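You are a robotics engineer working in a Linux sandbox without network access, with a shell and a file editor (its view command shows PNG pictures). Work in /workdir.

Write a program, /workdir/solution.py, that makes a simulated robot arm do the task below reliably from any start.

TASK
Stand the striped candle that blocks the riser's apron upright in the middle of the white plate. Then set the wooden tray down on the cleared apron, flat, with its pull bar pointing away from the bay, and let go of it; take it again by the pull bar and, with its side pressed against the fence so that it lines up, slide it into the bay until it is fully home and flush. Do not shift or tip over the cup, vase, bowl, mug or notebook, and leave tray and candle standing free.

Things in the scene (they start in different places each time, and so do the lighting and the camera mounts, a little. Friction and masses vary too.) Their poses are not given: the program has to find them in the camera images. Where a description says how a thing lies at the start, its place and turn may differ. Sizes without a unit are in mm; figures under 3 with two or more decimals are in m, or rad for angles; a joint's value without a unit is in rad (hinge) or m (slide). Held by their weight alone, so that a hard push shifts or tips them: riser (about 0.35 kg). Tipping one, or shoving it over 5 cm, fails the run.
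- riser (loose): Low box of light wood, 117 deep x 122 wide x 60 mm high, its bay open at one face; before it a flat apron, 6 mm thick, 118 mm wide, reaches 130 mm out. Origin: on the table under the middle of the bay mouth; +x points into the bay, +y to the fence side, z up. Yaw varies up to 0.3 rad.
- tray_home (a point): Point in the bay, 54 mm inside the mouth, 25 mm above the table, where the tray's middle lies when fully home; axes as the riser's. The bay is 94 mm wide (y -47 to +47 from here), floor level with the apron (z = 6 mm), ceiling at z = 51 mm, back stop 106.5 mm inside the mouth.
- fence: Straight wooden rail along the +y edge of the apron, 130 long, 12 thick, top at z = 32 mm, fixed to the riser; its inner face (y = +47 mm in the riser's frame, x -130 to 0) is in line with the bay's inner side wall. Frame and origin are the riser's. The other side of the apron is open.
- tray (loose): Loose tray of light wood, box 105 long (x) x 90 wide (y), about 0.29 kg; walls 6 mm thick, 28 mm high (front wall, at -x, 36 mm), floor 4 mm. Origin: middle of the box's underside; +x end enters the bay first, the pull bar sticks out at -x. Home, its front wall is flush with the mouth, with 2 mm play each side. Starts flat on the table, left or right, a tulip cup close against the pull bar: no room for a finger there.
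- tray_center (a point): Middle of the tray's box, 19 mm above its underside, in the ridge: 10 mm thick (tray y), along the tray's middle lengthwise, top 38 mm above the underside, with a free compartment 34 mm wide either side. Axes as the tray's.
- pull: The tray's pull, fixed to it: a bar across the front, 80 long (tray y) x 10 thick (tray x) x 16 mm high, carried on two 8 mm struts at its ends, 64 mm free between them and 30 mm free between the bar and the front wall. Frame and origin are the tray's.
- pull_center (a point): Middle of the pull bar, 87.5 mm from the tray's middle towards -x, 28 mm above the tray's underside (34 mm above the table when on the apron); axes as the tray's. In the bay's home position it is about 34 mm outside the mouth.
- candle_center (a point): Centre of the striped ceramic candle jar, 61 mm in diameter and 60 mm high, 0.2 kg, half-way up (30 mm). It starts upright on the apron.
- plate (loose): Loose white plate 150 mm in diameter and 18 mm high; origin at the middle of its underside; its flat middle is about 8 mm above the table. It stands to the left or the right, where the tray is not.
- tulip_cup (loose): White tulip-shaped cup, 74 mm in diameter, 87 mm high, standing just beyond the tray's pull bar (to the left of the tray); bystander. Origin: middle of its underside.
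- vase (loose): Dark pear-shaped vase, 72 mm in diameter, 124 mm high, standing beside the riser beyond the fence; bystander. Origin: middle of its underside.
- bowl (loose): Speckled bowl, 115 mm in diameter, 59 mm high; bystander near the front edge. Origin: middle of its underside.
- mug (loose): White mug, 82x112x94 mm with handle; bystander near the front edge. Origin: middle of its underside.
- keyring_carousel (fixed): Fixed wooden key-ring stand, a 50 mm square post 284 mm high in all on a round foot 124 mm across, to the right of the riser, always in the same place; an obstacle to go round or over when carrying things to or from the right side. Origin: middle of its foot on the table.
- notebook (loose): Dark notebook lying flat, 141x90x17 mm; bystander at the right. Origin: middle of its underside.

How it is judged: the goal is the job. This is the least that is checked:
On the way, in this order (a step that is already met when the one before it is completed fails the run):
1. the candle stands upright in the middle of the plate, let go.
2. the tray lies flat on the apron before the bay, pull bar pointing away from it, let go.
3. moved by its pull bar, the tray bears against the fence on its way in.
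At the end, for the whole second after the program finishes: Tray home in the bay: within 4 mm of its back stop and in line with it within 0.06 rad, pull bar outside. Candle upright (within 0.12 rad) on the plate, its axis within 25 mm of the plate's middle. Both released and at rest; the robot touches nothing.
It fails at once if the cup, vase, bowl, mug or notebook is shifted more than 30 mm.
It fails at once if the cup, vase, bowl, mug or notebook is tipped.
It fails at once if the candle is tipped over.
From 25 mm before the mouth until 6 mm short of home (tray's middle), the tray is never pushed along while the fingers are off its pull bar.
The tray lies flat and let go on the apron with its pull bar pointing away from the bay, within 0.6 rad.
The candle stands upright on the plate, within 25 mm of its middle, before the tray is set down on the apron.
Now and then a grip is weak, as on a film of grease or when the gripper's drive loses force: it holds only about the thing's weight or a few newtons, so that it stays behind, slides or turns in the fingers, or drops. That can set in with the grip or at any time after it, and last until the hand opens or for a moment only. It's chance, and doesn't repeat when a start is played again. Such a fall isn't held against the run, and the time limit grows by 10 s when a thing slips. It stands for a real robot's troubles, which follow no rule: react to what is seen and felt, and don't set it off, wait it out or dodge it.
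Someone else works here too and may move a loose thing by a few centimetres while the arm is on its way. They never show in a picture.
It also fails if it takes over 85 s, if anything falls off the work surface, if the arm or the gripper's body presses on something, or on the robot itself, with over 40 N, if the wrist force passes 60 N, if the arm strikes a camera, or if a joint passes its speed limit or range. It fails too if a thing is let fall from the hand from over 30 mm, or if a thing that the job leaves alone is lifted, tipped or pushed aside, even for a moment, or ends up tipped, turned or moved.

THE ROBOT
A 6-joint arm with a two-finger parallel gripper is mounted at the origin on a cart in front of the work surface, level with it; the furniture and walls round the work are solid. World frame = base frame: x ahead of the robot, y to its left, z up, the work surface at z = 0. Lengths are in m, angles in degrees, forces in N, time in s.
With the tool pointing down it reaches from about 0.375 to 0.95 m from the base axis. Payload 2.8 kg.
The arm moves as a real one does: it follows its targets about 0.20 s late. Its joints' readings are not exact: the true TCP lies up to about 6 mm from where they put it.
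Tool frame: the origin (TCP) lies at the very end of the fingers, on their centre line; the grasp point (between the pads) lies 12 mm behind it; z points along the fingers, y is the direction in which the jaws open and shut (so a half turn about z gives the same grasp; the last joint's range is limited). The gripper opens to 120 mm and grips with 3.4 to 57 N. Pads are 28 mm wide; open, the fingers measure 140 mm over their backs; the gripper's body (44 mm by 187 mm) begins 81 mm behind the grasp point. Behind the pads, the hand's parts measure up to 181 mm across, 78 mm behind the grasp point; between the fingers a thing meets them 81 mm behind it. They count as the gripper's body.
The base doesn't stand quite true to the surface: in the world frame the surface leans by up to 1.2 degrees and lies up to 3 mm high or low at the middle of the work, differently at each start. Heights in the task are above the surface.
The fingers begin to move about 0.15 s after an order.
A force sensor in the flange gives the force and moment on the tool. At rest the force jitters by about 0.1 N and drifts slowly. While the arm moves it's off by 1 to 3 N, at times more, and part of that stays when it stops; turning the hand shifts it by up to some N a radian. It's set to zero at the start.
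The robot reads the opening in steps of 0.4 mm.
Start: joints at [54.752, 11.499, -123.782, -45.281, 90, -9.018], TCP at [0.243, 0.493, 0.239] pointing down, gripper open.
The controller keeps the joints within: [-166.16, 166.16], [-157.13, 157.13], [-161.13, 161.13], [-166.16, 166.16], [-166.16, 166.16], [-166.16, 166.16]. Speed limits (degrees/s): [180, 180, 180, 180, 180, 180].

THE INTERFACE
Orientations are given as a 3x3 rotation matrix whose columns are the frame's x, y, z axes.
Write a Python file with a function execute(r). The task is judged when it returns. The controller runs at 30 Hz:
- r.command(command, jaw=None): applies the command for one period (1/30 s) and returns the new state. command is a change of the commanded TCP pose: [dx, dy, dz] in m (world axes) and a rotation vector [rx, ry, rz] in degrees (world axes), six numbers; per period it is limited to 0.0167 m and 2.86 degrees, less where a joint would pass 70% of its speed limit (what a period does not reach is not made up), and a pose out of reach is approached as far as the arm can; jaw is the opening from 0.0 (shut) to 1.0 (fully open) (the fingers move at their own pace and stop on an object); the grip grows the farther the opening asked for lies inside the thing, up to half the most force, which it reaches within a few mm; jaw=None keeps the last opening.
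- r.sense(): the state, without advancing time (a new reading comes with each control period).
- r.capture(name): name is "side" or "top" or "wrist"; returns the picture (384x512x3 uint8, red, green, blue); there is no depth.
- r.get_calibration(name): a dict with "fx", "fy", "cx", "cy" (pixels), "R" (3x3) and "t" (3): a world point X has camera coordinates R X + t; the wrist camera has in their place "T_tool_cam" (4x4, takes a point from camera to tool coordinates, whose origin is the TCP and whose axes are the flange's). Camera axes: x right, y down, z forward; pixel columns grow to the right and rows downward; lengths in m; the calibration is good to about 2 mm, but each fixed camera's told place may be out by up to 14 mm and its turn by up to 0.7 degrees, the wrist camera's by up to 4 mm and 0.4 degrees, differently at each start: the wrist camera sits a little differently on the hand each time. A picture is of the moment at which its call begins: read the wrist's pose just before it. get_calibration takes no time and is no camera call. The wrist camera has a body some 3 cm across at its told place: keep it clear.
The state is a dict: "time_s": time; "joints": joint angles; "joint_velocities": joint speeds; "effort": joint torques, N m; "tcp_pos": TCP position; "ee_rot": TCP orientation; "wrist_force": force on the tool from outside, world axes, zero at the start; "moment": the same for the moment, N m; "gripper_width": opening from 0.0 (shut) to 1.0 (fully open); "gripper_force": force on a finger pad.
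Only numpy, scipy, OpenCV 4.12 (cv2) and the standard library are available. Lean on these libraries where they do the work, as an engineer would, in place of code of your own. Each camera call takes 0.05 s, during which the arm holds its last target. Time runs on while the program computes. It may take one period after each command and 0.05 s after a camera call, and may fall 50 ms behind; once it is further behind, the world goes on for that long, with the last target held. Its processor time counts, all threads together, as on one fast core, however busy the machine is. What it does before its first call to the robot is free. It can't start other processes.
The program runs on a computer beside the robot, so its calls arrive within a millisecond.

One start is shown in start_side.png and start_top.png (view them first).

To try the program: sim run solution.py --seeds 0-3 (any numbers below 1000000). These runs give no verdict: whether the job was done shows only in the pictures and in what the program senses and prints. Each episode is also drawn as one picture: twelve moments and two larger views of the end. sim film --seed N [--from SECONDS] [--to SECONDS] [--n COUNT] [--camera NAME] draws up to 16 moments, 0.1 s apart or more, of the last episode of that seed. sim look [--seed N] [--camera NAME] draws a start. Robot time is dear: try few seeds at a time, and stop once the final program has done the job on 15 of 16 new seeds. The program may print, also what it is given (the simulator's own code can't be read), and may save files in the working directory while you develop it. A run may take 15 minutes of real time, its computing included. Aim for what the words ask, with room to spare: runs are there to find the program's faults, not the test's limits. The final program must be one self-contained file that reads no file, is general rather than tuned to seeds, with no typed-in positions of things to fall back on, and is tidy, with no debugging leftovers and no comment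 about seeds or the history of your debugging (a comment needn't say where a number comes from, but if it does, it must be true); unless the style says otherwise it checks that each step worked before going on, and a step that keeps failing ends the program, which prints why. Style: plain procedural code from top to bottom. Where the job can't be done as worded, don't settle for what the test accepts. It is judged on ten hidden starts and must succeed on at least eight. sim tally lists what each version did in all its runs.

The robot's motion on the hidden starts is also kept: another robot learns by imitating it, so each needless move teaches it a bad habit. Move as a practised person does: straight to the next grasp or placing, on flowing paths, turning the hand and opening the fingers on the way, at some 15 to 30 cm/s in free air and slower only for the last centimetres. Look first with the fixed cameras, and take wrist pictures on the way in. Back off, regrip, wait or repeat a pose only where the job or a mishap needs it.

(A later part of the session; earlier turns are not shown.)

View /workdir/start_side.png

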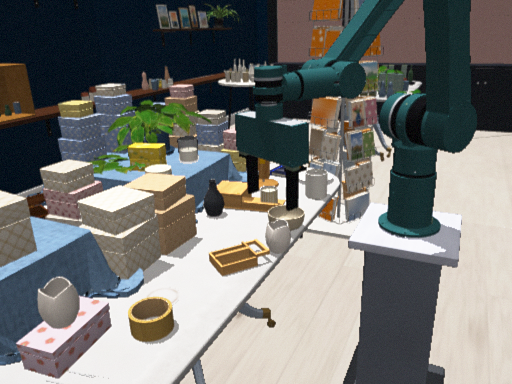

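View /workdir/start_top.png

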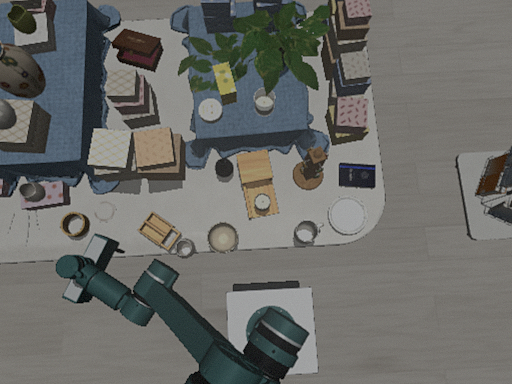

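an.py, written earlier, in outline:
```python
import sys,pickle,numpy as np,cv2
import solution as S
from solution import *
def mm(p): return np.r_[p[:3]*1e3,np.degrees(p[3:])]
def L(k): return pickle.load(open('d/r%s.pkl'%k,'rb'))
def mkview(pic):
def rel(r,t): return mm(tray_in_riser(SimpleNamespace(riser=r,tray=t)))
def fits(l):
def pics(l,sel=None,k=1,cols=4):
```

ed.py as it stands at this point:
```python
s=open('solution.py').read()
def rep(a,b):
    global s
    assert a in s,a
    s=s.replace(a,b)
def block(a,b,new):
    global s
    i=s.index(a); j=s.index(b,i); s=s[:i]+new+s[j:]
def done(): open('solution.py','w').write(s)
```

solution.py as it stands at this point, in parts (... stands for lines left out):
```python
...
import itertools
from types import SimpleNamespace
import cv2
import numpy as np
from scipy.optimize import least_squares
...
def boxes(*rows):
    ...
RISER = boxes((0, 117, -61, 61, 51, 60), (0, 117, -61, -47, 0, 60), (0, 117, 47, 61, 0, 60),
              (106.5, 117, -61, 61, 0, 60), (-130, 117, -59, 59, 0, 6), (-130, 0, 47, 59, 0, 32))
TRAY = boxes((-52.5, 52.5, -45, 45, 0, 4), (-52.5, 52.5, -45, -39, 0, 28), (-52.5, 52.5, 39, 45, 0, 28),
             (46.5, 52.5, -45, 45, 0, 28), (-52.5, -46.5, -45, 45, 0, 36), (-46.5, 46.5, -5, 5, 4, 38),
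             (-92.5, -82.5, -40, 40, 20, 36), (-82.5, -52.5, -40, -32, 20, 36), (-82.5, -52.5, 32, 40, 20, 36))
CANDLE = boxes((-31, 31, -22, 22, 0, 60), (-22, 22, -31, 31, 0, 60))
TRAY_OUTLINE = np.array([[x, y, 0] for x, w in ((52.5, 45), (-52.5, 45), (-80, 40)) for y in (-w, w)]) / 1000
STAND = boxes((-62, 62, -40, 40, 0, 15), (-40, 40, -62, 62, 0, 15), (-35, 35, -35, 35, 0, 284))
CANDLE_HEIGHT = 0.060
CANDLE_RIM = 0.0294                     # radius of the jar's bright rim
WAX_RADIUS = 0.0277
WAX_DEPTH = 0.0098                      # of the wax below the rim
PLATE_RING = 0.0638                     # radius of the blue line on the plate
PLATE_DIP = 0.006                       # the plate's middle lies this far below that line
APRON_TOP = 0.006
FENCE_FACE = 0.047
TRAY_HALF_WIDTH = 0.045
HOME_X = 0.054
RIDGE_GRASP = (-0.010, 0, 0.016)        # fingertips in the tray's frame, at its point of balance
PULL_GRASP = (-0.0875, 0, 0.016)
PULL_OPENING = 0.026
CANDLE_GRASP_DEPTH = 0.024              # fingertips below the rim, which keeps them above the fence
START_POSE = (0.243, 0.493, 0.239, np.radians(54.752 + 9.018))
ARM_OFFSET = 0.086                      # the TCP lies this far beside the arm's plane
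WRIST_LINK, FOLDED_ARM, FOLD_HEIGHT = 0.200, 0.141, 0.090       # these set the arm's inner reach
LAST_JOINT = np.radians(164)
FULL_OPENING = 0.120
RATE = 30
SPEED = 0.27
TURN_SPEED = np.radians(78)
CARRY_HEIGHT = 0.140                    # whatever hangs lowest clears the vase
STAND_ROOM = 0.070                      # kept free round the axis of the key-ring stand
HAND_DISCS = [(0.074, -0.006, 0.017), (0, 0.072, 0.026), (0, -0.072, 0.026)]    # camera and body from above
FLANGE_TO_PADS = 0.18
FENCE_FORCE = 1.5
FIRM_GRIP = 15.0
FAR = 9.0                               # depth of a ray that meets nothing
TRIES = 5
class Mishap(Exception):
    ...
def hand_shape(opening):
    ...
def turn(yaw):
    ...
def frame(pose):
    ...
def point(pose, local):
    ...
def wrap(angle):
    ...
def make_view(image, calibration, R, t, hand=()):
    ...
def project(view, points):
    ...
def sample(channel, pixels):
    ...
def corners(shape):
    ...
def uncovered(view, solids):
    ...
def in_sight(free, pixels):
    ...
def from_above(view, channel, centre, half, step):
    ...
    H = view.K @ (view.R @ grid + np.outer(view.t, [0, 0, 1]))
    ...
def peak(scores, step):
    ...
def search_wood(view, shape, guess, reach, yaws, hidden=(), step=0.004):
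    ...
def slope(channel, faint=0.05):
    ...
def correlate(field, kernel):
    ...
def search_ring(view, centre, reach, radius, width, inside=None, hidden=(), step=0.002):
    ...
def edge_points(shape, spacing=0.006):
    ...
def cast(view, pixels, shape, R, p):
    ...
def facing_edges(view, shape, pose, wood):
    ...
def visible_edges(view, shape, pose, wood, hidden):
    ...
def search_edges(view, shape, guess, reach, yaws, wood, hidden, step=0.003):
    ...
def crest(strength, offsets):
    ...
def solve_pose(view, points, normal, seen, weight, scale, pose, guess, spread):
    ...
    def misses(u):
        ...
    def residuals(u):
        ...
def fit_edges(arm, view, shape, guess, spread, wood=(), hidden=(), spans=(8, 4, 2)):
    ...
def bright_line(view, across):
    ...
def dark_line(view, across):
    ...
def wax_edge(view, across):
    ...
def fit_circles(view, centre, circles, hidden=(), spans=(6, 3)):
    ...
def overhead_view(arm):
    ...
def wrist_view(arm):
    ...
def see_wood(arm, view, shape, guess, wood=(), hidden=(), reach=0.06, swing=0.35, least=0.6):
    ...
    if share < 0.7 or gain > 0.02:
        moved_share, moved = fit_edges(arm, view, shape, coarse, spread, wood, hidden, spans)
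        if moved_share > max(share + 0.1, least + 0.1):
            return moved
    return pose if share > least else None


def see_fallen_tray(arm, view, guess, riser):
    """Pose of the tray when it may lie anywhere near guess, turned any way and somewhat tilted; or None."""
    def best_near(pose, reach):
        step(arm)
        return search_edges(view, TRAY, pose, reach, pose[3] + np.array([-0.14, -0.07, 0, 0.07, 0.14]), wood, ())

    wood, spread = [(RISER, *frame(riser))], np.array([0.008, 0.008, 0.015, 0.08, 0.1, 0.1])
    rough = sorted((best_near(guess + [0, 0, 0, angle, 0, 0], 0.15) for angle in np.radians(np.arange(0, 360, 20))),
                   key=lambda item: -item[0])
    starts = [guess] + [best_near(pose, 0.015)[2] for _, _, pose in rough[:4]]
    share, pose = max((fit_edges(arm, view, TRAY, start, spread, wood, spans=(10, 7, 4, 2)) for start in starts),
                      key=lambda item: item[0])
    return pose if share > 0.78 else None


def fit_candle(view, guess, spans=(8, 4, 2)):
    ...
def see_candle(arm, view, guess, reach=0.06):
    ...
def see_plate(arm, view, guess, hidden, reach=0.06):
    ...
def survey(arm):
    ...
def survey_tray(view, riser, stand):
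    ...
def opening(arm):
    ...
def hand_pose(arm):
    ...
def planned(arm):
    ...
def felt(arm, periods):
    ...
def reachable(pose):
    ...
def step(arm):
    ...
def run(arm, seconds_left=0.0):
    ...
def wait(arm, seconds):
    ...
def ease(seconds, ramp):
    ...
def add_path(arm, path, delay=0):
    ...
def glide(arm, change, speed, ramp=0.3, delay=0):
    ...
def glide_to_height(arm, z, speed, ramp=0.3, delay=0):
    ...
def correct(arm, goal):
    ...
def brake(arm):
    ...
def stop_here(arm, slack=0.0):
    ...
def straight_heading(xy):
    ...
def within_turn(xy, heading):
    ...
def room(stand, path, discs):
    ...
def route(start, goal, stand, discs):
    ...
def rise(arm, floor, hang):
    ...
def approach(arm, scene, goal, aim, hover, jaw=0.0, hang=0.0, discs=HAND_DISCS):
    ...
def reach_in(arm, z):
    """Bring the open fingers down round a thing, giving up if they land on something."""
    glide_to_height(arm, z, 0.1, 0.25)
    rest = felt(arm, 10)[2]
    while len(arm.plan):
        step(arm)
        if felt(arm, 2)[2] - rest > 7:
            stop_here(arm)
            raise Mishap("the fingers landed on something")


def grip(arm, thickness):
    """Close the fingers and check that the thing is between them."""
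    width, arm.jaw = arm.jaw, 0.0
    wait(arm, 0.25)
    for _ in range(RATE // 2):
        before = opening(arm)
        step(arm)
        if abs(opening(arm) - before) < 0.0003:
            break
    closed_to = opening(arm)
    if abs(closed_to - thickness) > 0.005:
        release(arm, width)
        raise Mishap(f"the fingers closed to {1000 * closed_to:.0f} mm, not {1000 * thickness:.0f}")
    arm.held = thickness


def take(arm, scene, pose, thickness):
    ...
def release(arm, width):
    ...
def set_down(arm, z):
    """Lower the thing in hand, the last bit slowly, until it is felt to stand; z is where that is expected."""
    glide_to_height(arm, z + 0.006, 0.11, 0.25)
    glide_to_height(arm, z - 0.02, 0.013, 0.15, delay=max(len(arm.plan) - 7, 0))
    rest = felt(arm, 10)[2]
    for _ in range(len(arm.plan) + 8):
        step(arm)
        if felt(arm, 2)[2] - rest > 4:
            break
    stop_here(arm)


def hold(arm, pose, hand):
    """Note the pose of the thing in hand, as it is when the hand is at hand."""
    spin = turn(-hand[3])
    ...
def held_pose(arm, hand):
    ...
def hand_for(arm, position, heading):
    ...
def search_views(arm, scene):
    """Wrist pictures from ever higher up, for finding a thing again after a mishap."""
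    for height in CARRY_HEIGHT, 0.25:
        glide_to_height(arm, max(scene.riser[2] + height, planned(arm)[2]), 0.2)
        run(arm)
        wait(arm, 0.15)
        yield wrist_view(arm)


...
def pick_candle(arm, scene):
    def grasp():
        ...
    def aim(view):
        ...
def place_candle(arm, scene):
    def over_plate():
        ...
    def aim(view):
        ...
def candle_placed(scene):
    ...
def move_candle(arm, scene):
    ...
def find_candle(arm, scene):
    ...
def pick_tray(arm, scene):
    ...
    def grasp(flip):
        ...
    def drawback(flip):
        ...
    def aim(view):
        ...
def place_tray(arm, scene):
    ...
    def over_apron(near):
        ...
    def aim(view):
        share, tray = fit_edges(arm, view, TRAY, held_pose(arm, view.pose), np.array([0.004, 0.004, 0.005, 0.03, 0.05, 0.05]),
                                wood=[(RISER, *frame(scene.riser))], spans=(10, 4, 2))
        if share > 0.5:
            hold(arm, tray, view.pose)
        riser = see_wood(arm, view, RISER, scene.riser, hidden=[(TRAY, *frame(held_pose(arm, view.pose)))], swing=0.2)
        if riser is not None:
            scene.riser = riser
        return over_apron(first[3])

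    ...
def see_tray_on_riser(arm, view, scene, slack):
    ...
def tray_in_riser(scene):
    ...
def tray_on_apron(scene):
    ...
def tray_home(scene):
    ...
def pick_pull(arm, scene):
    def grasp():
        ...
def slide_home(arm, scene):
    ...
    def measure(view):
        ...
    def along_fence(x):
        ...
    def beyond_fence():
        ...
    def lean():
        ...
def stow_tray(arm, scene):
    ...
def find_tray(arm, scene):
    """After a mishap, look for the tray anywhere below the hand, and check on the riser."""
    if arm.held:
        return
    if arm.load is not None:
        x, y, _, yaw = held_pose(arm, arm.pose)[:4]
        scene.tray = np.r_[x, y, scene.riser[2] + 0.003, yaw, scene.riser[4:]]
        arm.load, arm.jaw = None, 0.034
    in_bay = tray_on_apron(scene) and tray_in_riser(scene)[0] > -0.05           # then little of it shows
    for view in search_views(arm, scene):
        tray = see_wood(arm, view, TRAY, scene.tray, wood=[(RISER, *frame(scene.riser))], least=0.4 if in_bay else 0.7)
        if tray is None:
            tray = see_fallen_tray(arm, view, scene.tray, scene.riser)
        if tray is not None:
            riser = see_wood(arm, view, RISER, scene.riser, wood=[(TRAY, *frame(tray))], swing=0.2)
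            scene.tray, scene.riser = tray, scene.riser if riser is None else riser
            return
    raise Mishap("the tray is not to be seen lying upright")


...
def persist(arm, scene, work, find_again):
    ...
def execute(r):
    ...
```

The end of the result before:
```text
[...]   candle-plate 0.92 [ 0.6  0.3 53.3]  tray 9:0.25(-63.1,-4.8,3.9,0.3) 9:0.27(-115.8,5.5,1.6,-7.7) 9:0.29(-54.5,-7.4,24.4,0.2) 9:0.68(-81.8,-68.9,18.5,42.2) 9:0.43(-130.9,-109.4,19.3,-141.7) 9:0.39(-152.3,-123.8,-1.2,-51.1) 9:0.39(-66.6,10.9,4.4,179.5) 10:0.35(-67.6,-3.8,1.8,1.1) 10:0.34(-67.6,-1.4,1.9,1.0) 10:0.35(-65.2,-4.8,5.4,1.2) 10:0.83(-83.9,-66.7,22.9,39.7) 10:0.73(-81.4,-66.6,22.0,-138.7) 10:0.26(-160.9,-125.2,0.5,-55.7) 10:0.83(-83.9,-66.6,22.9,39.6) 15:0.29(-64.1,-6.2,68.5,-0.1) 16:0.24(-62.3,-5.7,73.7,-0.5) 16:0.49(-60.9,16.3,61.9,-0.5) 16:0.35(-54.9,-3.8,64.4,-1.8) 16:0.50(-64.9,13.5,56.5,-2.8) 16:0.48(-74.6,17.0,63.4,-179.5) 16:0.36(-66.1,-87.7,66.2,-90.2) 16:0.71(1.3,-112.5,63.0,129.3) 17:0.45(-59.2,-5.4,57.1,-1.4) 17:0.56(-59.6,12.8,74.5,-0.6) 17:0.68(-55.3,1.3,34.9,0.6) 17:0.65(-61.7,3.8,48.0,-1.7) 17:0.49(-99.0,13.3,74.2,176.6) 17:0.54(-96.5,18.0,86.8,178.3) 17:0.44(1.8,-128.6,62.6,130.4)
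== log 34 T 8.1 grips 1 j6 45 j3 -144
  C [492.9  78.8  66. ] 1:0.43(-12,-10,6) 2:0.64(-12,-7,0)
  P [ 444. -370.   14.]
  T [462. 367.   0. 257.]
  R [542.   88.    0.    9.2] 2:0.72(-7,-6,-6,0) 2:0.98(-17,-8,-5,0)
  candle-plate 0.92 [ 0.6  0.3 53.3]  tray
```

```bash
cd /workdir; python3 -c "
from an import *
O=[]
for k,sel in((33,(12,13,14,15)),(33,(16,17)),(34,(2,3,4))):
  l=L(k); l['fits']=[f for f in l['fits'] if f[0]<15]; pics(l,sel); O.append(cv2.imread('a.png'))
cv2.imwrite('a.png',np.vstack(O))
for f in L(33)['fits']+L(34)['fits']:
  if f[0] in(3,4,11,12,13,14) and f[1] in 'TC': print(f[0],f[1],'%.2f'%f[3][0],mm(f[3][1]))"
```

View /workdir/a.png

```text
3 C 0.82 [477.   73.5 194. ]
4 C 0.80 [499.4 230.5 162.4]
11 T 0.83 [464.2 -79.9  17.1  32.2  -8.   13.5]
12 T 0.65 [461.3 -78.6  17.4  32.2  -8.   13.4]
12 T 0.70 [465.7 -75.3  17.5  31.8  -8.   13.6]
13 T 0.49 [467.8 -80.6  72.5  28.6  -8.6   9.8]
14 T 0.60 [489.  -31.4 119.   -5.    1.   12. ]
3 C 0.24 [ 528.1 -314.6   73.7]
3 C 0.18 [ 523.8 -296.8   99.4]
3 C 0.32 [373.6 -93.3 111.3]
4 C 0.23 [351.1 -73.4  71.2]
4 C 0.18 [ 529.1 -315.7   83.3]
4 C 0.19 [ 523.7 -293.8  117.4]
```

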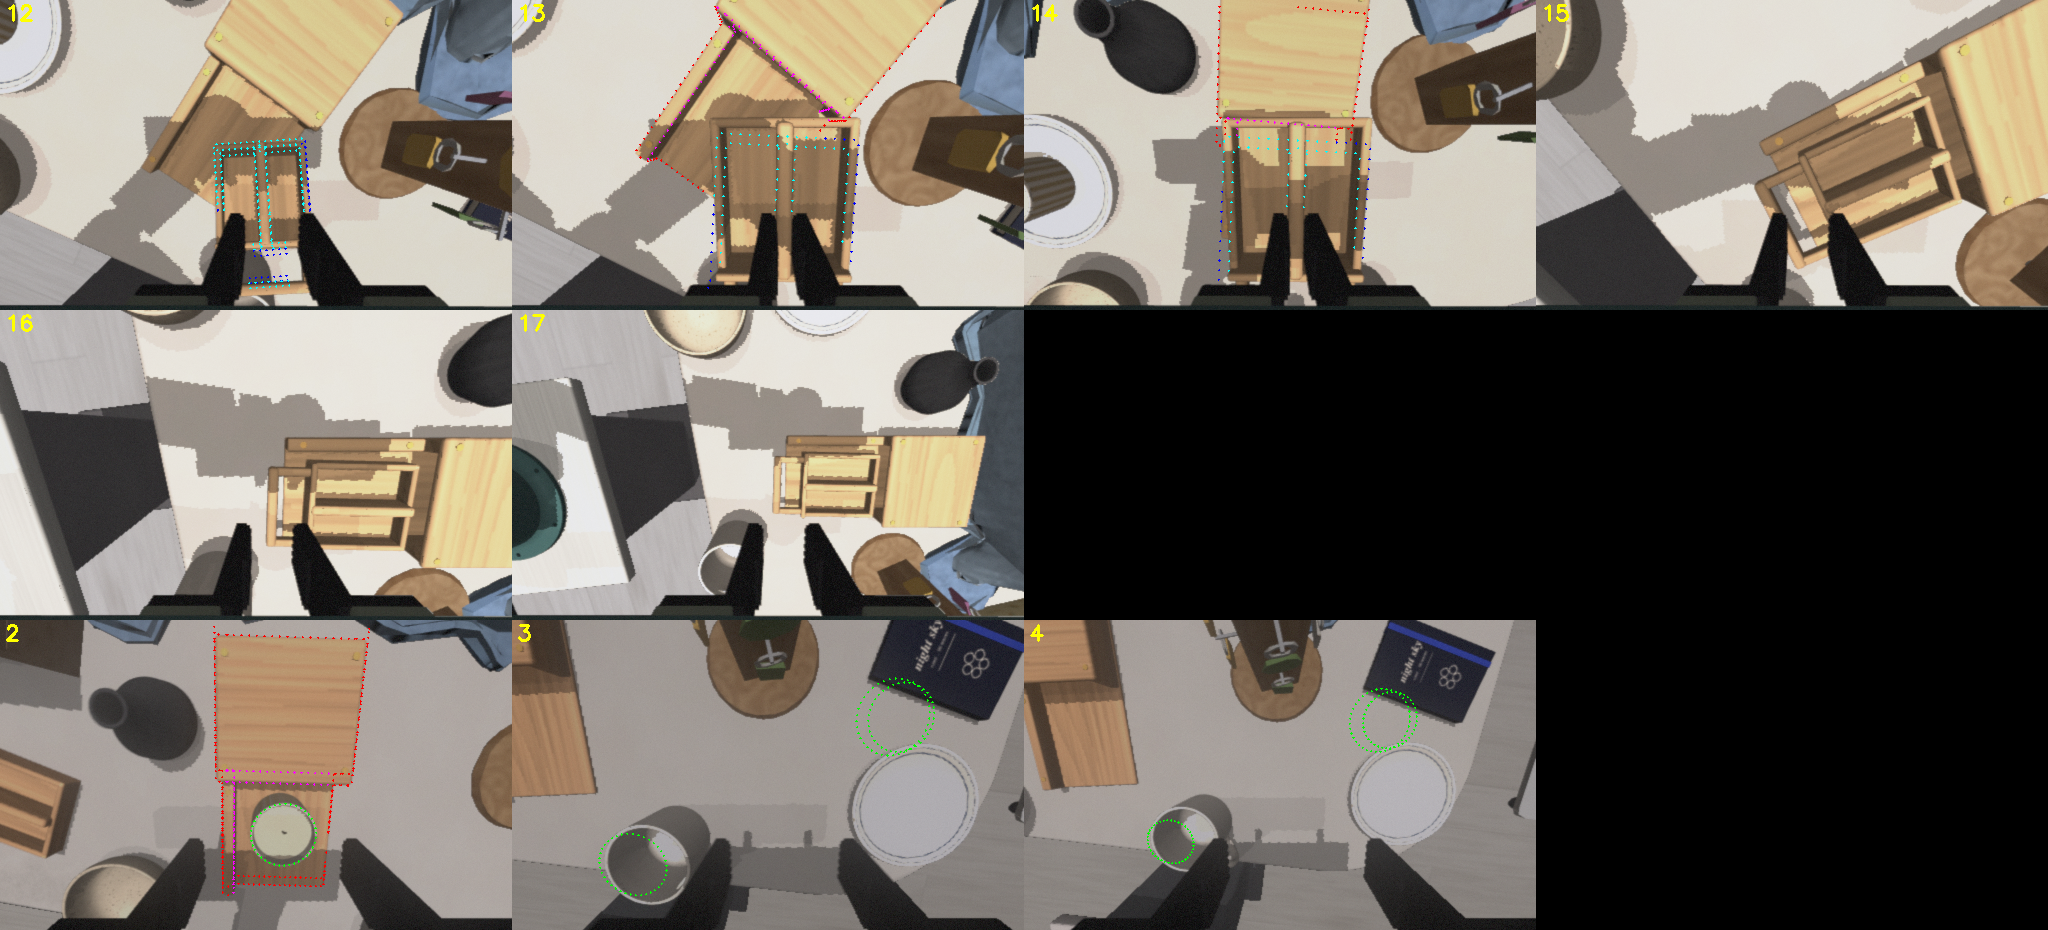

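```bash
cd /workdir; python3 - <<'E'
from ed import *
rep('''            break
    stop_here(arm)


def hold''','''            break
    stop_here(arm)
    if hand_pose(arm)[2] > z + 0.022:
        raise Mishap("it came down on something")


def hold''')
block("        share, tray = fit_edges(arm, view, TRAY, held_pose(arm, view.pose)","        riser = see_wood(arm, view, RISER, scene.riser, hidden=[(TRAY",'''        tray = see_held_tray(arm, view, scene.riser)
        if tray is not None:
            hold(arm, tray, view.pose)
''')
rep("def see_fallen_tray",'''def see_held_tray(arm, view, riser):
    """Pose of the tray in hand, where it may have slid or tilted; or None."""
    wood, spread = [(RISER, *frame(riser))], np.array([0.004, 0.004, 0.005, 0.03, 0.05, 0.05])
    share, pose = fit_edges(arm, view, TRAY, held_pose(arm, view.pose), spread, wood, spans=(10, 4, 2))
    if share < 0.75:
        again = fit_edges(arm, view, TRAY, pose, 3 * spread, wood, spans=(28, 18, 10, 4, 2))
        share, pose = max((share, pose), again, key=lambda item: item[0])
    return pose if share > 0.55 else None


def see_fallen_tray''')
rep("see_fallen_tray(arm, view, scene.tray, scene.riser)","see_fallen_tray(arm, view, np.r_[scene.tray[:2], scene.riser[2] + 0.008, scene.tray[3], 0, 0], scene.riser)")
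rep("        wait(arm, 0.15)\n        yield","        wait(arm, 0.25)\n        yield")
done()
from an import *
S.step=lambda a:None
l=L(33); r=[f[3][1] for f in l['fits'] if f[1]=='R' and f[0]==2][-1]
for i in (13,14):
  g=[f[2] for f in l['fits'] if f[1]=='T' and f[0]==i][0]; S.held_pose=lambda a,h:g; v=mkview(l['pics'][i]); v.pose=0; o=see_held_tray(None,v,r); print(mm(g),None if o is None else mm(o), fit_edges(None,v,TRAY,o,np.ones(6)*1e-4,[(RISER,*frame(r))],spans=(2,))[0])
for i in (16,17):
  g=[f[2] for f in l['fits'] if f[1]=='T' and f[0]==i][0]; o=see_fallen_tray(None,mkview(l['pics'][i]),np.r_[g[:2],r[2]+.008,g[3],0,0],r); print(None if o is None else (rel(r,o),mm(o)))
E
cat solution.py
```

```text
[467.  -80.4  85.9  31.5  -8.2  13.3] [481.6 -72.4  69.9  31.7  -1.7  -0.4] 0.9681528662420382
[490.1 -33.4 126.8  -2.1   0.6  15.6] [506.8 -34.2 111.1  -1.9  -0.    0.1] 0.9394531250000002
(array([-57.5,  -4.4,   4.7,  -0.5]), array([498.2, -25.9,  -2.6,  -8.3,   0. ,   0.1]))
(array([-57.4,  -5. ,   3.1,  -0.6]), array([498.2, -26.5,  -4.3,  -8.3,   0. ,   0.7]))
"""Stand the candle on the plate, set the tray on the apron and slide it home along the fence.

The overhead camera finds the things; wrist pictures taken on the way in measure them exactly.
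Moves are overlapped in one plan of per-period steps, so that the hand flows from one into the next.
"""
import itertools
from types import SimpleNamespace

import cv2
import numpy as np
from scipy.optimize import least_squares

cv2.setNumThreads(1)


# ---------------------------------------------------------------- shapes
# A shape is a set of boxes (x0, x1, y0, y1, z0, z1 in mm).
# A thing's pose is [x, y, z, yaw, lean about x, lean about y] in m and rad.

def boxes(*rows):
    return np.array(rows, float).reshape(-1, 3, 2) / 1000


RISER = boxes((0, 117, -61, 61, 51, 60), (0, 117, -61, -47, 0, 60), (0, 117, 47, 61, 0, 60),
              (106.5, 117, -61, 61, 0, 60), (-130, 117, -59, 59, 0, 6), (-130, 0, 47, 59, 0, 32))
TRAY = boxes((-52.5, 52.5, -45, 45, 0, 4), (-52.5, 52.5, -45, -39, 0, 28), (-52.5, 52.5, 39, 45, 0, 28),
             (46.5, 52.5, -45, 45, 0, 28), (-52.5, -46.5, -45, 45, 0, 36), (-46.5, 46.5, -5, 5, 4, 38),
             (-92.5, -82.5, -40, 40, 20, 36), (-82.5, -52.5, -40, -32, 20, 36), (-82.5, -52.5, 32, 40, 20, 36))
CANDLE = boxes((-31, 31, -22, 22, 0, 60), (-22, 22, -31, 31, 0, 60))
TRAY_OUTLINE = np.array([[x, y, 0] for x, w in ((52.5, 45), (-52.5, 45), (-80, 40)) for y in (-w, w)]) / 1000
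STAND = boxes((-62, 62, -40, 40, 0, 15), (-40, 40, -62, 62, 0, 15), (-35, 35, -35, 35, 0, 284))

CANDLE_HEIGHT = 0.060
CANDLE_RIM = 0.0294                     # radius of the jar's bright rim
WAX_RADIUS = 0.0277
WAX_DEPTH = 0.0098                      # of the wax below the rim
PLATE_RING = 0.0638                     # radius of the blue line on the plate
PLATE_DIP = 0.006                       # the plate's middle lies this far below that line
APRON_TOP = 0.006
FENCE_FACE = 0.047
TRAY_HALF_WIDTH = 0.045
HOME_X = 0.054
RIDGE_GRASP = (-0.010, 0, 0.016)        # fingertips in the tray's frame, at its point of balance
PULL_GRASP = (-0.0875, 0, 0.016)
PULL_OPENING = 0.026
CANDLE_GRASP_DEPTH = 0.024              # fingertips below the rim, which keeps them above the fence

START_POSE = (0.243, 0.493, 0.239, np.radians(54.752 + 9.018))
ARM_OFFSET = 0.086                      # the TCP lies this far beside the arm's plane
WRIST_LINK, FOLDED_ARM, FOLD_HEIGHT = 0.200, 0.141, 0.090       # these set the arm's inner reach
LAST_JOINT = np.radians(164)
FULL_OPENING = 0.120
RATE = 30
SPEED = 0.27
TURN_SPEED = np.radians(78)
CARRY_HEIGHT = 0.140                    # whatever hangs lowest clears the vase
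STAND_ROOM = 0.070                      # kept free round the axis of the key-ring stand
HAND_DISCS = [(0.074, -0.006, 0.017), (0, 0.072, 0.026), (0, -0.072, 0.026)]    # camera and body from above
FLANGE_TO_PADS = 0.18
FENCE_FORCE = 1.5
FIRM_GRIP = 15.0
FAR = 9.0                               # depth of a ray that meets nothing
TRIES = 5


class Mishap(Exception):
    """A step did not work out and has to be tried again."""


def hand_shape(opening):
    """Fingers and body in the tool frame, a little oversize."""
    w = opening * 500
    return boxes((-14, 16, w - 4, w + 16, -45, 4), (-14, 16, -w - 16, -w + 4, -45, 4),
                 (-17, 17, w - 3, w + 22, -95, -45), (-17, 17, -w - 22, -w + 3, -95, -45),
                 (-26, 26, -100, 100, -150, -92))


def turn(yaw):
    return cv2.Rodrigues(np.array([0.0, 0.0, yaw]))[0]


def frame(pose):
    return cv2.Rodrigues(np.array([pose[4], pose[5], 0.0]))[0] @ turn(pose[3]), pose[:3]


def point(pose, local):
    R, p = frame(pose)
    return np.asarray(local) @ R.T + p


def wrap(angle):
    return (angle + np.pi) % (2 * np.pi) - np.pi


# ---------------------------------------------------------------- seeing

def make_view(image, calibration, R, t, hand=()):
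    """Log brightness and log yellowness (which shadows leave alone) of a picture, with its camera."""
    c = calibration
    red, green, blue = cv2.split(cv2.log(cv2.GaussianBlur(image.astype(np.float32), (3, 3), 0.6) + 4))
    light, yellow = (red + green + blue) / 3, (red + green) / 2 - blue
    sample = light[::4, ::4], yellow[::4, ::4]
    bright = sample[1][(sample[0] > np.median(sample[0])) & (sample[1] > -0.15)]
    yellow = yellow - np.percentile(bright, 25)
    return SimpleNamespace(K=np.array([[c["fx"], 0, c["cx"]], [0, c["fy"], c["cy"]], [0, 0, 1]]),
                           R=R, t=t, eye=-R.T @ t, light=light, yellow=yellow, hand=list(hand),
                           wood=np.clip((yellow - 0.1) / 0.35, 0, 1).astype(np.float32))


def project(view, points):
    q = (points @ view.R.T + view.t) @ view.K.T
    return q[..., :2] / np.maximum(q[..., 2:], 1e-3)


def sample(channel, pixels):
    return cv2.remap(channel, pixels.astype(np.float32), None, cv2.INTER_LINEAR, borderMode=cv2.BORDER_REPLICATE)


def corners(shape):
    return np.array([list(itertools.product(*box)) for box in shape])


def uncovered(view, solids):
    """Mask of the picture that the hand and the given solids leave free."""
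    mask = np.ones(view.light.shape, np.float32)
    for shape, R, p in view.hand + list(solids):
        for pixels in project(view, corners(shape) @ R.T + p):
            cv2.fillConvexPoly(mask, cv2.convexHull(np.clip(pixels, -9000, 9000).astype(np.int32)), 0)
    return mask


def in_sight(free, pixels):
    middle = np.array(free.shape[::-1]) / 2
    return (sample(free, pixels[None])[0] > 0.9) & (abs(pixels - middle) < middle - 6).all(1)


def from_above(view, channel, centre, half, step):
    """Resample a channel on a level grid round centre; columns run along x, rows along y."""
    n = np.round(np.asarray(half) / step).astype(int)
    grid = np.array([[step, 0, centre[0] - n[0] * step], [0, step, centre[1] - n[1] * step], [0, 0, centre[2]]])
    H = view.K @ (view.R @ grid + np.outer(view.t, [0, 0, 1]))
    return cv2.warpPerspective(channel, H, tuple(2 * n + 1), flags=cv2.INTER_LINEAR | cv2.WARP_INVERSE_MAP)


def peak(scores, step):
    """Best score of a map and its offset from the map's middle; among equals the nearest wins."""
    y, x = ((np.arange(n) - (n - 1) / 2) * step for n in scores.shape)
    _, best, _, (column, row) = cv2.minMaxLoc(scores - 0.15 * np.hypot(x, y[:, None]))
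    return best, np.array([x[column], y[row]])


def search_wood(view, shape, guess, reach, yaws, hidden=(), step=0.004):
    """Match a wooden shape's outline within reach (x, y) of guess. Returns score and pose."""
    centre = guess[:3] + [0, 0, 0.03]
    n = int(np.linalg.norm(corners(shape)[..., :2], axis=-1).max() / step) + 10
    half = np.asarray(reach) + n * step
    free = from_above(view, uncovered(view, hidden), centre, half, step)
    wood = (from_above(view, view.wood, centre, half, step) - 0.5) * free
    found = []
    for yaw in yaws:
        rays = corners(shape) @ turn(yaw).T + guess[:3] - view.eye
        level = (view.eye - centre + rays * (centre[2] - view.eye[2]) / rays[..., 2:])[..., :2]
        inside = np.zeros((2 * n + 1, 2 * n + 1), np.float32)
        for box in level:
            cv2.fillConvexPoly(inside, cv2.convexHull(((box / step + n) * 16).astype(np.int32)), 1, shift=4)
        band = cv2.dilate(inside, np.ones((9, 9))) - inside
        score, shift = peak(cv2.matchTemplate(wood, inside / inside.sum() - band / band.sum(), cv2.TM_CCORR), step)
        found.append((score, np.r_[guess[:2] + shift, guess[2], yaw, guess[4:]]))
    return max(found, key=lambda item: item[0])


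def slope(channel, faint=0.05):
    """Gradient as a complex number, levelled off so that faint edges count nearly as much as strong ones."""
    smooth = cv2.GaussianBlur(channel, (5, 5), 0.8)
    gradient = cv2.Sobel(smooth, -1, 1, 0) + 1j * cv2.Sobel(smooth, -1, 0, 1)
    return gradient / np.hypot(abs(gradient), faint)


def correlate(field, kernel):
    return cv2.matchTemplate(*(np.dstack([a.real, a.imag]).astype(np.float32) for a in (field, kernel)), cv2.TM_CCORR)


def search_ring(view, centre, reach, radius, width, inside=None, hidden=(), step=0.002):
    """Find a level rim within reach (x, y) of centre, with "white" or "wax" inside. Returns score and centre."""
    n = int((radius + 2 * width) / step) + 1
    half = np.asarray(reach) + n * step
    free = cv2.erode(from_above(view, uncovered(view, hidden), centre, half, step), np.ones((5, 5)))
    light, yellow = (from_above(view, channel, centre, half, step) for channel in (view.light, view.yellow))
    y, x = np.mgrid[-n:n + 1, -n:n + 1] * step
    rim = np.exp(-0.5 * ((np.hypot(x, y) - radius) / width) ** 2)
    disc = np.hypot(x, y) < radius - 2 * width
    rim, disc, outward = rim / rim.sum(), disc / disc.sum(), np.exp(1j * np.arctan2(y, x))
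    tint = slope(yellow) * free
    scores = correlate(slope(light) ** 2 * free + tint ** 2, rim * outward ** 2)
    if inside == "wax":
        pale = cv2.dilate(yellow, np.ones((5, 5))) < 0.33
        scores -= 2 * correlate(tint * pale, rim * outward) + 2 * correlate(abs(tint) ** 2 + ~pale * free, disc)
    if inside == "white":
        coloured = np.maximum(np.clip((abs(yellow) - 0.1) / 0.1, 0, 1), light < np.median(light) - 1)
        scores -= correlate(coloured * free, disc)
    score, shift = peak(scores, step)
    return score, centre + np.r_[shift, 0]


def edge_points(shape, spacing=0.006):
    """Points along the edges of a shape's boxes, and the edges' directions."""
    points, along = [], []
    for box, axis in itertools.product(shape, range(3)):
        count = int((box[axis, 1] - box[axis, 0]) / spacing)
        spans = list(box)
        spans[axis] = np.linspace(*box[axis], 2 * count + 1)[1::2]
        points += itertools.product(*spans)
        along += [np.eye(3)[axis]] * (4 * count)
    return np.array(points), np.array(along)


def cast(view, pixels, shape, R, p):
    """Depth at which the rays through pixels meet a solid, and the axis of the face they meet."""
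    rays = np.c_[pixels, np.ones(len(pixels))] @ (np.linalg.inv(view.K).T @ view.R @ R)
    bounds = (shape - ((view.eye - p) @ R)[:, None]).transpose(2, 1, 0)[..., None] / rays.T[:, None]
    near, far = np.minimum(*bounds), np.maximum(*bounds).min(0)
    depth = near.max(0)
    depth[depth > far] = FAR
    first, each = depth.argmin(0), np.arange(len(pixels))
    return depth[first, each], near[:, first, each].argmax(0)


def facing_edges(view, shape, pose, wood):
    """A shape's edge points that face the camera: points, directions, normals in the picture, and which are outline."""
    points, along = edge_points(shape)
    R, p = frame(pose)
    world = points @ R.T + p
    pixels = project(view, world)
    tangent = project(view, world + 0.001 * along @ R.T) - pixels
    normal = tangent[:, ::-1] * [1, -1] / np.linalg.norm(tangent, axis=1)[:, None]
    (left, left_face), (right, right_face) = (cast(view, pixels + side * normal, shape, R, p) for side in (-0.3, 0.3))
    own = world @ view.R[2] + view.t[2]
    keep = (abs(np.minimum(left, right) - own) < 0.002) & ((left_face != right_face) | (abs(left - right) > 0.004))
    outline = np.maximum(left, right) >= FAR
    normal[left > right] *= -1
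    points, along, normal, outline, pixels, own = (a[keep] for a in (points, along, normal, outline, pixels, own))
    keep = np.ones(len(points), bool)
    for solid in wood:
        keep &= cast(view, pixels, *solid)[0] > own - 0.002
        outline &= cast(view, pixels + 3 * normal, *solid)[0] >= FAR
    return points[keep], along[keep], normal[keep], outline[keep]


def visible_edges(view, shape, pose, wood, hidden):
    points, _, normal, outline = facing_edges(view, shape, pose, wood)
    keep = in_sight(uncovered(view, hidden), project(view, point(pose, points)))
    return points[keep], normal[keep], outline[keep]


def search_edges(view, shape, guess, reach, yaws, wood, hidden, step=0.003):
    """Match a wooden shape's level edges within reach of guess; this also works against other wood.

    Returns the best score, by how much it beats those close to guess, and its pose."""
    n, size = int(reach / step), int(np.linalg.norm(corners(shape)[..., :2], axis=-1).max() / step) + 2
    points, along, _, _ = facing_edges(view, shape, guess, wood)
    points, along = points[along[:, 2] == 0][::2], along[along[:, 2] == 0][::2]
    heights, level = np.unique(np.round(points[:, 2] / 0.012 + 0.01) * 0.012, return_inverse=True)
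    free, maps, patch = uncovered(view, hidden), [], np.ones((3, 3))
    for height in heights:
        shown, light, yellow, wooden = (from_above(view, channel, guess[:3] + [0, 0, height], [(n + size) * step] * 2, step)
                                        for channel in (free, view.light, view.yellow, view.wood))
        edges = (slope(light, 0.3) ** 2 + slope(yellow, 0.3) ** 2) * cv2.dilate(wooden, patch)
        lengthwise = (edges * np.exp(-2j * guess[3])).real.astype(np.float32)
        maps.append([(np.clip(sign * lengthwise, 0, 1) - 0.4) * cv2.erode(shown, patch) for sign in (-1, 1)])
    windows = np.lib.stride_tricks.sliding_window_view(np.array(maps), (2 * n + 1, 2 * n + 1), axis=(2, 3))
    found, at_guess = [], 0.0
    for yaw in yaws:
        column, row, _ = np.round(points @ turn(yaw).T / step).astype(int).T + size
        scores = windows[level, along[:, 1].astype(int), row, column].mean(0)
        score, shift = peak(scores, step)
        found.append((score, np.r_[guess[:2] + shift, guess[2], yaw, guess[4:]]))
        if abs(yaw - guess[3]) < 0.01:
            at_guess = scores[n - 2:n + 3, n - 2:n + 3].max()
    score, pose = max(found, key=lambda item: item[0])
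    return score, score - at_guess, pose


def crest(strength, offsets):
    """Place and height of the best response on each search line, nearer ones preferred."""
    at = (strength * np.exp(-0.5 * (offsets / offsets[-1]) ** 2))[:, 1:-1].argmax(1) + 1
    a, b, c = (strength[np.arange(len(at)), at + i] for i in (-1, 0, 1))
    return offsets[at] + np.clip(0.25 * (c - a) / np.maximum(2 * b - a - c, 1e-6), -0.5, 0.5), b


def solve_pose(view, points, normal, seen, weight, scale, pose, guess, spread):
    """Robust pose that puts points on the edges seen; spread is how far guess may be out. Also the misses."""
    def misses(u):
        return (project(view, point(guess + u * spread, points)) * normal).sum(1) - seen

    def residuals(u):
        miss = misses(u)
        return np.r_[weight * scale * np.sign(miss) * np.sqrt(np.log1p((miss / scale) ** 2)), u]

    u = least_squares(residuals, (pose - guess) / spread, method="lm", ftol=1e-3, max_nfev=60).x
    return guess + u * spread, misses(u)
< truncated lines 305-672 >
...the thing at pose and start to lift it; a grip that gives way at once is taken afresh."""
    width, z = arm.jaw, arm.pose[2]
    for _ in range(3):
        grip(arm, thickness)
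        hold(arm, pose, hand_pose(arm))
        rise(arm, scene.riser[2], -arm.load[2])
        while arm.state["gripper_force"] > FIRM_GRIP:
            if arm.pose[2] > z + 0.025 or not len(arm.plan):
                return
            step(arm)
        arm.plan = arm.plan[:0]
        glide_to_height(arm, z + 0.002, 0.25, 0.07)
        release(arm, width)
        reach_in(arm, z)
    raise Mishap("the grip stays weak")


def release(arm, width):
    arm.held, arm.jaw = 0.0, width
    for _ in range(RATE):
        step(arm)
        if opening(arm) > width - 0.008:
            break


def set_down(arm, z):
    """Lower the thing in hand, the last bit slowly, until it is felt to stand; z is where that is expected."""
    glide_to_height(arm, z + 0.006, 0.11, 0.25)
    glide_to_height(arm, z - 0.02, 0.013, 0.15, delay=max(len(arm.plan) - 7, 0))
    rest = felt(arm, 10)[2]
    for _ in range(len(arm.plan) + 8):
        step(arm)
        if felt(arm, 2)[2] - rest > 4:
            break
    stop_here(arm)
    if hand_pose(arm)[2] > z + 0.022:
        raise Mishap("it came down on something")


def hold(arm, pose, hand):
    """Note the pose of the thing in hand, as it is when the hand is at hand."""
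    spin = turn(-hand[3])
    arm.load = np.r_[spin @ (pose[:3] - hand[:3]), pose[3] - hand[3], spin[:2, :2] @ pose[4:]]


def held_pose(arm, hand):
    spin = turn(hand[3])
    return np.r_[hand[:3] + spin @ arm.load[:3], arm.load[3] + hand[3], spin[:2, :2] @ arm.load[4:]]


def hand_for(arm, position, heading):
    """The hand pose that puts the thing in hand at position."""
    return np.r_[position - turn(heading) @ arm.load[:3], heading]


def search_views(arm, scene):
    """Wrist pictures from ever higher up, for finding a thing again after a mishap."""
    for height in CARRY_HEIGHT, 0.25:
        glide_to_height(arm, max(scene.riser[2] + height, planned(arm)[2]), 0.2)
        run(arm)
        wait(arm, 0.25)
        yield wrist_view(arm)


# ---------------------------------------------------------------- the candle

def pick_candle(arm, scene):
    def grasp():
        return np.r_[scene.candle - [0, 0, CANDLE_GRASP_DEPTH], scene.riser[3]]

    def aim(view):
        rim = see_candle(arm, view, scene.candle)
        if rim is None:
            return None
        scene.candle = rim
        jar = (CANDLE, np.eye(3), rim - [0, 0, CANDLE_HEIGHT])
        riser = see_wood(arm, view, RISER, scene.riser, hidden=[jar], swing=0.2)
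        if riser is not None:
            scene.riser = riser
        return grasp()

    goal = approach(arm, scene, grasp(), aim, hover=0.045, jaw=0.086)
    reach_in(arm, goal[2])
    take(arm, scene, np.r_[scene.candle - [0, 0, CANDLE_HEIGHT], 0, 0, 0], 0.061)


def place_candle(arm, scene):
    def over_plate():
        return hand_for(arm, scene.plate - [0, 0, PLATE_DIP], 0.1)

    def aim(view):
        share, rim = fit_candle(view, held_pose(arm, view.pose)[:3] + [0, 0, CANDLE_HEIGHT], spans=(14, 6, 3))
        if share > 0.5:
            hold(arm, np.r_[rim - [0, 0, CANDLE_HEIGHT], 0, 0, 0], view.pose)
        ring = see_plate(arm, view, scene.plate, [(CANDLE, *frame(held_pose(arm, view.pose)))])
        if ring is None:
            return None
        scene.plate = ring
        return over_plate()

    goal = approach(arm, scene, over_plate(), aim, hover=0.045, hang=-arm.load[2])
    set_down(arm, goal[2])
    scene.candle = np.r_[held_pose(arm, hand_pose(arm))[:2], scene.plate[2] - PLATE_DIP + CANDLE_HEIGHT]
    arm.load = None
    release(arm, 0.082)
    rise(arm, scene.riser[2], 0)
    wait(arm, 0.2)
    view = wrist_view(arm)
    share, scene.candle = fit_candle(view, scene.candle)
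    ring = see_plate(arm, view, scene.plate, [(CANDLE, np.eye(3), scene.candle - [0, 0, CANDLE_HEIGHT])], reach=0.04)
    if ring is not None:
        scene.plate = ring
    if share < 0.45 or not candle_placed(scene):
        raise Mishap("the candle does not stand in the middle of the plate")


def candle_placed(scene):
    x, y, z = scene.candle - scene.plate
    return np.hypot(x, y) < 0.012 and abs(z + PLATE_DIP - CANDLE_HEIGHT) < 0.012


def move_candle(arm, scene):
    if not arm.held and not candle_placed(scene):
        pick_candle(arm, scene)
    if arm.held:
        place_candle(arm, scene)


def find_candle(arm, scene):
    """After a mishap, look for the plate if the candle is still in hand, and else for the candle."""
    if arm.held:
        for view in search_views(arm, scene):
            ring = see_plate(arm, view, scene.plate, [(CANDLE, *frame(held_pose(arm, view.pose)))], reach=0.15)
            if ring is not None:
                scene.plate = ring
                return
        raise Mishap("the plate is not to be seen")
    arm.jaw = 0.086
    for view in search_views(arm, scene):
        for support in 0.005, 0.03, 0.06:
            rim = see_candle(arm, view, np.r_[arm.pose[:2], scene.riser[2] + support + CANDLE_HEIGHT], reach=0.15)
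            if rim is not None:
                scene.candle = rim
                return
    raise Mishap("the candle is not to be seen standing upright")


# ---------------------------------------------------------------- the tray

def pick_tray(arm, scene):
    """Take the tray by its ridge: camera towards its far end, unless the last joint or the stand forbids it."""
    def grasp(flip):
        tips = point(scene.tray, RIDGE_GRASP)
        heading, miss = within_turn(tips, scene.tray[3] + flip)
        return np.r_[tips, heading], miss

    def drawback(flip):
        goal, miss = grasp(flip)
        return miss / np.radians(2) + max(0.055 - room(scene.stand, goal[None], HAND_DISCS)[0], 0) / 0.005 + (flip > 0)

    def aim(view):
        tray = see_wood(arm, view, TRAY, scene.tray, wood=[(RISER, *frame(scene.riser))])
        if tray is None:
            return None
        scene.tray = tray
        goal, miss = grasp(flip)
        if miss > np.radians(7) or abs(goal[3] - planned(arm)[3]) > np.pi:
            raise Mishap("the tray lies turned beyond the last joint's range")
        return goal

    flip = min((0, np.pi), key=drawback)
    goal = approach(arm, scene, grasp(flip)[0], aim, hover=0.045, jaw=0.034)
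    reach_in(arm, goal[2])
    across = turn(scene.tray[3])[:2, 1]
    gripped = np.r_[scene.tray[:4], across * (across @ scene.tray[4:])]        # the pads take out any roll
    take(arm, scene, gripped, 0.010)


def place_tray(arm, scene):
    """Set the tray on the apron just clear of fence and mouth, as squarely as the last joint allows."""
    def over_apron(near):
        square = near + wrap(scene.riser[3] - arm.load[3] - near)
        middle = straight_heading(point(scene.riser, [-0.07, 0, 0]))
        heading = np.clip(square, middle - LAST_JOINT, middle + LAST_JOINT)
        x, y, _ = (TRAY_OUTLINE @ turn(heading - square).T).max(0)
        sag = -(TRAY_OUTLINE[:4] @ frame(arm.load)[0][2]).min()
        return hand_for(arm, point(scene.riser, [-0.009 - x, FENCE_FACE - 0.007 - y, APRON_TOP + sag]), heading)

    def aim(view):
        tray = see_held_tray(arm, view, scene.riser)
        if tray is not None:
            hold(arm, tray, view.pose)
        riser = see_wood(arm, view, RISER, scene.riser, hidden=[(TRAY, *frame(held_pose(arm, view.pose)))], swing=0.2)
        if riser is not None:
            scene.riser = riser
        return over_apron(first[3])

    first = over_apron(straight_heading(scene.riser))
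    outline = (TRAY_OUTLINE * 0.75) @ turn(arm.load[3]).T + arm.load[:3]
    discs = HAND_DISCS + [(x, y, 0.022) for x, y, _ in outline]
    goal = approach(arm, scene, first, aim, hover=0.066, hang=-arm.load[2], discs=discs)
    set_down(arm, goal[2])
    scene.tray = np.r_[held_pose(arm, hand_pose(arm))[:4], scene.riser[4:]]
    arm.load = None
    release(arm, PULL_OPENING)


def see_tray_on_riser(arm, view, scene, slack):
    """Measure riser and tray in one picture; slack is how far the tray may be from where it is thought to be.

    Returns the share of the tray's edges that was found."""
    riser = see_wood(arm, view, RISER, scene.riser, wood=[(TRAY, *frame(scene.tray))], reach=0.024, swing=0.07, least=0.45)
    if riser is None:
        raise Mishap("the riser is not where it was last seen")
    scene.riser = riser
    share, tray = fit_edges(arm, view, TRAY, scene.tray, np.array([slack, slack, slack, 5 * slack, 0.005, 0.005]),
                            wood=[(RISER, *frame(riser))], spans=(8, 4, 2))
    if share > 0.4:
        scene.tray = tray
    return share


def tray_in_riser(scene):
    """The tray's x, y, z and yaw in the riser's frame."""
    R, p = frame(scene.riser)
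    return np.r_[(scene.tray[:3] - p) @ R, wrap(scene.tray[3] - scene.riser[3])]


def tray_on_apron(scene):
    """Whether the tray lies flat before or in the bay, pull bar pointing away from it."""
    x, y, z, yaw = tray_in_riser(scene)
    lean = np.linalg.norm(scene.tray[4:] - scene.riser[4:])
    return -0.1 < x < 0.06 and -0.035 < y < 0.008 and abs(z - APRON_TOP) < 0.008 and abs(yaw) < 0.45 and lean < 0.07


def tray_home(scene):
    x, _, _, yaw = tray_in_riser(scene)
    return x > HOME_X - 0.0025 and abs(yaw) < 0.04


def pick_pull(arm, scene):
    def grasp():
        return np.r_[point(scene.tray, PULL_GRASP), wrap(scene.tray[3]) + side * np.pi / 2]

    side = 1 if arm.pose[3] > -0.8 else -1
    arm.jaw = PULL_OPENING
    glide_to_height(arm, scene.riser[2] + 0.085, 0.15, 0.25)
    while arm.pose[2] < scene.riser[2] + 0.05:
        step(arm)
    glide(arm, (grasp() - planned(arm)) * [1, 1, 0, 1], 0.15)
    run(arm, 0.3)
    view = wrist_view(arm)
    glide_to_height(arm, grasp()[2] + 0.034, 0.1, 0.25)
    if see_tray_on_riser(arm, view, scene, 0.004) < 0.4 or not tray_on_apron(scene):
        raise Mishap("the tray does not lie flat on the apron")
    if correct(arm, grasp()) > 0.006:
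        run(arm, 0.15)
    reach_in(arm, grasp()[2])
    grip(arm, 0.010)
    hold(arm, scene.tray, hand_pose(arm))


def slide_home(arm, scene):
    """Press the tray's side to the fence and push it along until it meets the back stop."""
    def measure(view):
        scene.tray = held_pose(arm, view.pose)
        see_tray_on_riser(arm, view, scene, 0.002)
        hold(arm, scene.tray, view.pose)

    def along_fence(x):
        """Hand pose with the tray's side on the fence, its near corner leading by a hair."""
        position = point(scene.riser, [x, FENCE_FACE - TRAY_HALF_WIDTH, tray_in_riser(scene)[2]])
        return hand_for(arm, position, arm.pose[3] + wrap(scene.riser[3] - 0.005 - arm.load[3] - arm.pose[3]))

    def beyond_fence():
        return (hand_pose(arm) - touching)[:3] @ axes[:, 1]

    def lean():
        """Keep a light force on fence and apron: any more would take the loose riser along."""
        change = felt(arm, 3) - rest
        on_fence = -change[3:] @ axes[:, 0] / FLANGE_TO_PADS          # the moment reads finer than the force
        sideways = np.clip(0.003 * (FENCE_FORCE - on_fence), -0.002, np.clip(0.009 - beyond_fence(), 0, 0.004))
        upward = np.clip(0.0005 * (change[2] - np.clip(change[2], 3, 8)), -0.003, 0.003)
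        return np.r_[axes @ [0, sideways, upward], 0] / RATE

    rest, axes = np.mean(arm.felt[-15:-8], axis=0), turn(scene.riser[3])
    start_x = min(tray_in_riser(scene)[0] + 0.002, HOME_X)
    stop_here(arm, 0.0003)
    view = wrist_view(arm)
    glide(arm, (along_fence(start_x) - planned(arm)) * [1, 1, 0, 1], 0.02, 0.2)
    measure(view)
    touching = along_fence(start_x)
    correct(arm, touching)
    run(arm)
    for _ in range(RATE // 2):
        if beyond_fence() > -0.002:
            break
        step(arm)
    arm.comply = lean
    glide(arm, along_fence(HOME_X - 0.008) - touching, 0.07)
    run(arm, 0.65)
    measure(wrist_view(arm))
    for _ in range(3):
        ahead = axes[:, 0] * ((along_fence(HOME_X + 0.0015) - planned(arm))[:3] @ axes[:, 0])
        glide(arm, np.r_[ahead, 0], 0.02, 0.15, delay=max(len(arm.plan) - 6, 0))
        run(arm)
        arm.comply = None
        wait(arm, 0.17)
        measure(wrist_view(arm))
        if tray_home(scene):
            return
    raise Mishap("the tray does not go in")


def stow_tray(arm, scene):
    if not arm.held and not tray_on_apron(scene):
        pick_tray(arm, scene)
    if arm.held:
        place_tray(arm, scene)
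    pick_pull(arm, scene)
    try:
        slide_home(arm, scene)
    finally:
        arm.comply = arm.load = None
        brake(arm)
        release(arm, 0.024)
    glide_to_height(arm, scene.riser[2] + 0.1, 0.15)
    run(arm, 0.1)
    see_tray_on_riser(arm, wrist_view(arm), scene, 0.002)
    if not tray_home(scene):
        raise Mishap("the tray is not fully home")


def find_tray(arm, scene):
    """After a mishap, look for the tray anywhere below the hand, and check on the riser."""
    if arm.held:
        return
    if arm.load is not None:
        x, y, _, yaw = held_pose(arm, arm.pose)[:4]
        scene.tray = np.r_[x, y, scene.riser[2] + 0.003, yaw, scene.riser[4:]]
        arm.load, arm.jaw = None, 0.034
    in_bay = tray_on_apron(scene) and tray_in_riser(scene)[0] > -0.05           # then little of it shows
    for view in search_views(arm, scene):
        tray = see_wood(arm, view, TRAY, scene.tray, wood=[(RISER, *frame(scene.riser))], least=0.4 if in_bay else 0.7)
        if tray is None:
            tray = see_fallen_tray(arm, view, np.r_[scene.tray[:2], scene.riser[2] + 0.008, scene.tray[3], 0, 0], scene.riser)
        if tray is not None:
            riser = see_wood(arm, view, RISER, scene.riser, wood=[(TRAY, *frame(tray))], swing=0.2)
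            scene.tray, scene.riser = tray, scene.riser if riser is None else riser
            return
    raise Mishap("the tray is not to be seen lying upright")


# ---------------------------------------------------------------- the job

def persist(arm, scene, work, find_again):
    """Do a piece of work; after a mishap stop, find the thing again and go on from there."""
    for tries_left in reversed(range(TRIES)):
        try:
            return work(arm, scene)
        except Mishap as why:
            if not tries_left:
                raise
            print(f"Trying again: {why}.")
            brake(arm)
            find_again(arm, scene)


def execute(r):
    arm = SimpleNamespace(robot=r, state=r.sense(), pose=np.array(START_POSE), sent=np.array(START_POSE),
                          plan=np.zeros((0, 4)), jaw=FULL_OPENING, held=0.0, load=None, felt=[np.zeros(6)], comply=None)
    try:
        scene = survey(arm)
        persist(arm, scene, move_candle, find_candle)
        persist(arm, scene, stow_tray, find_tray)
    except Mishap as why:
        print(f"Stopped: {why}.")
        return
    print("Done: the candle stands on the plate and the tray is home.")
```

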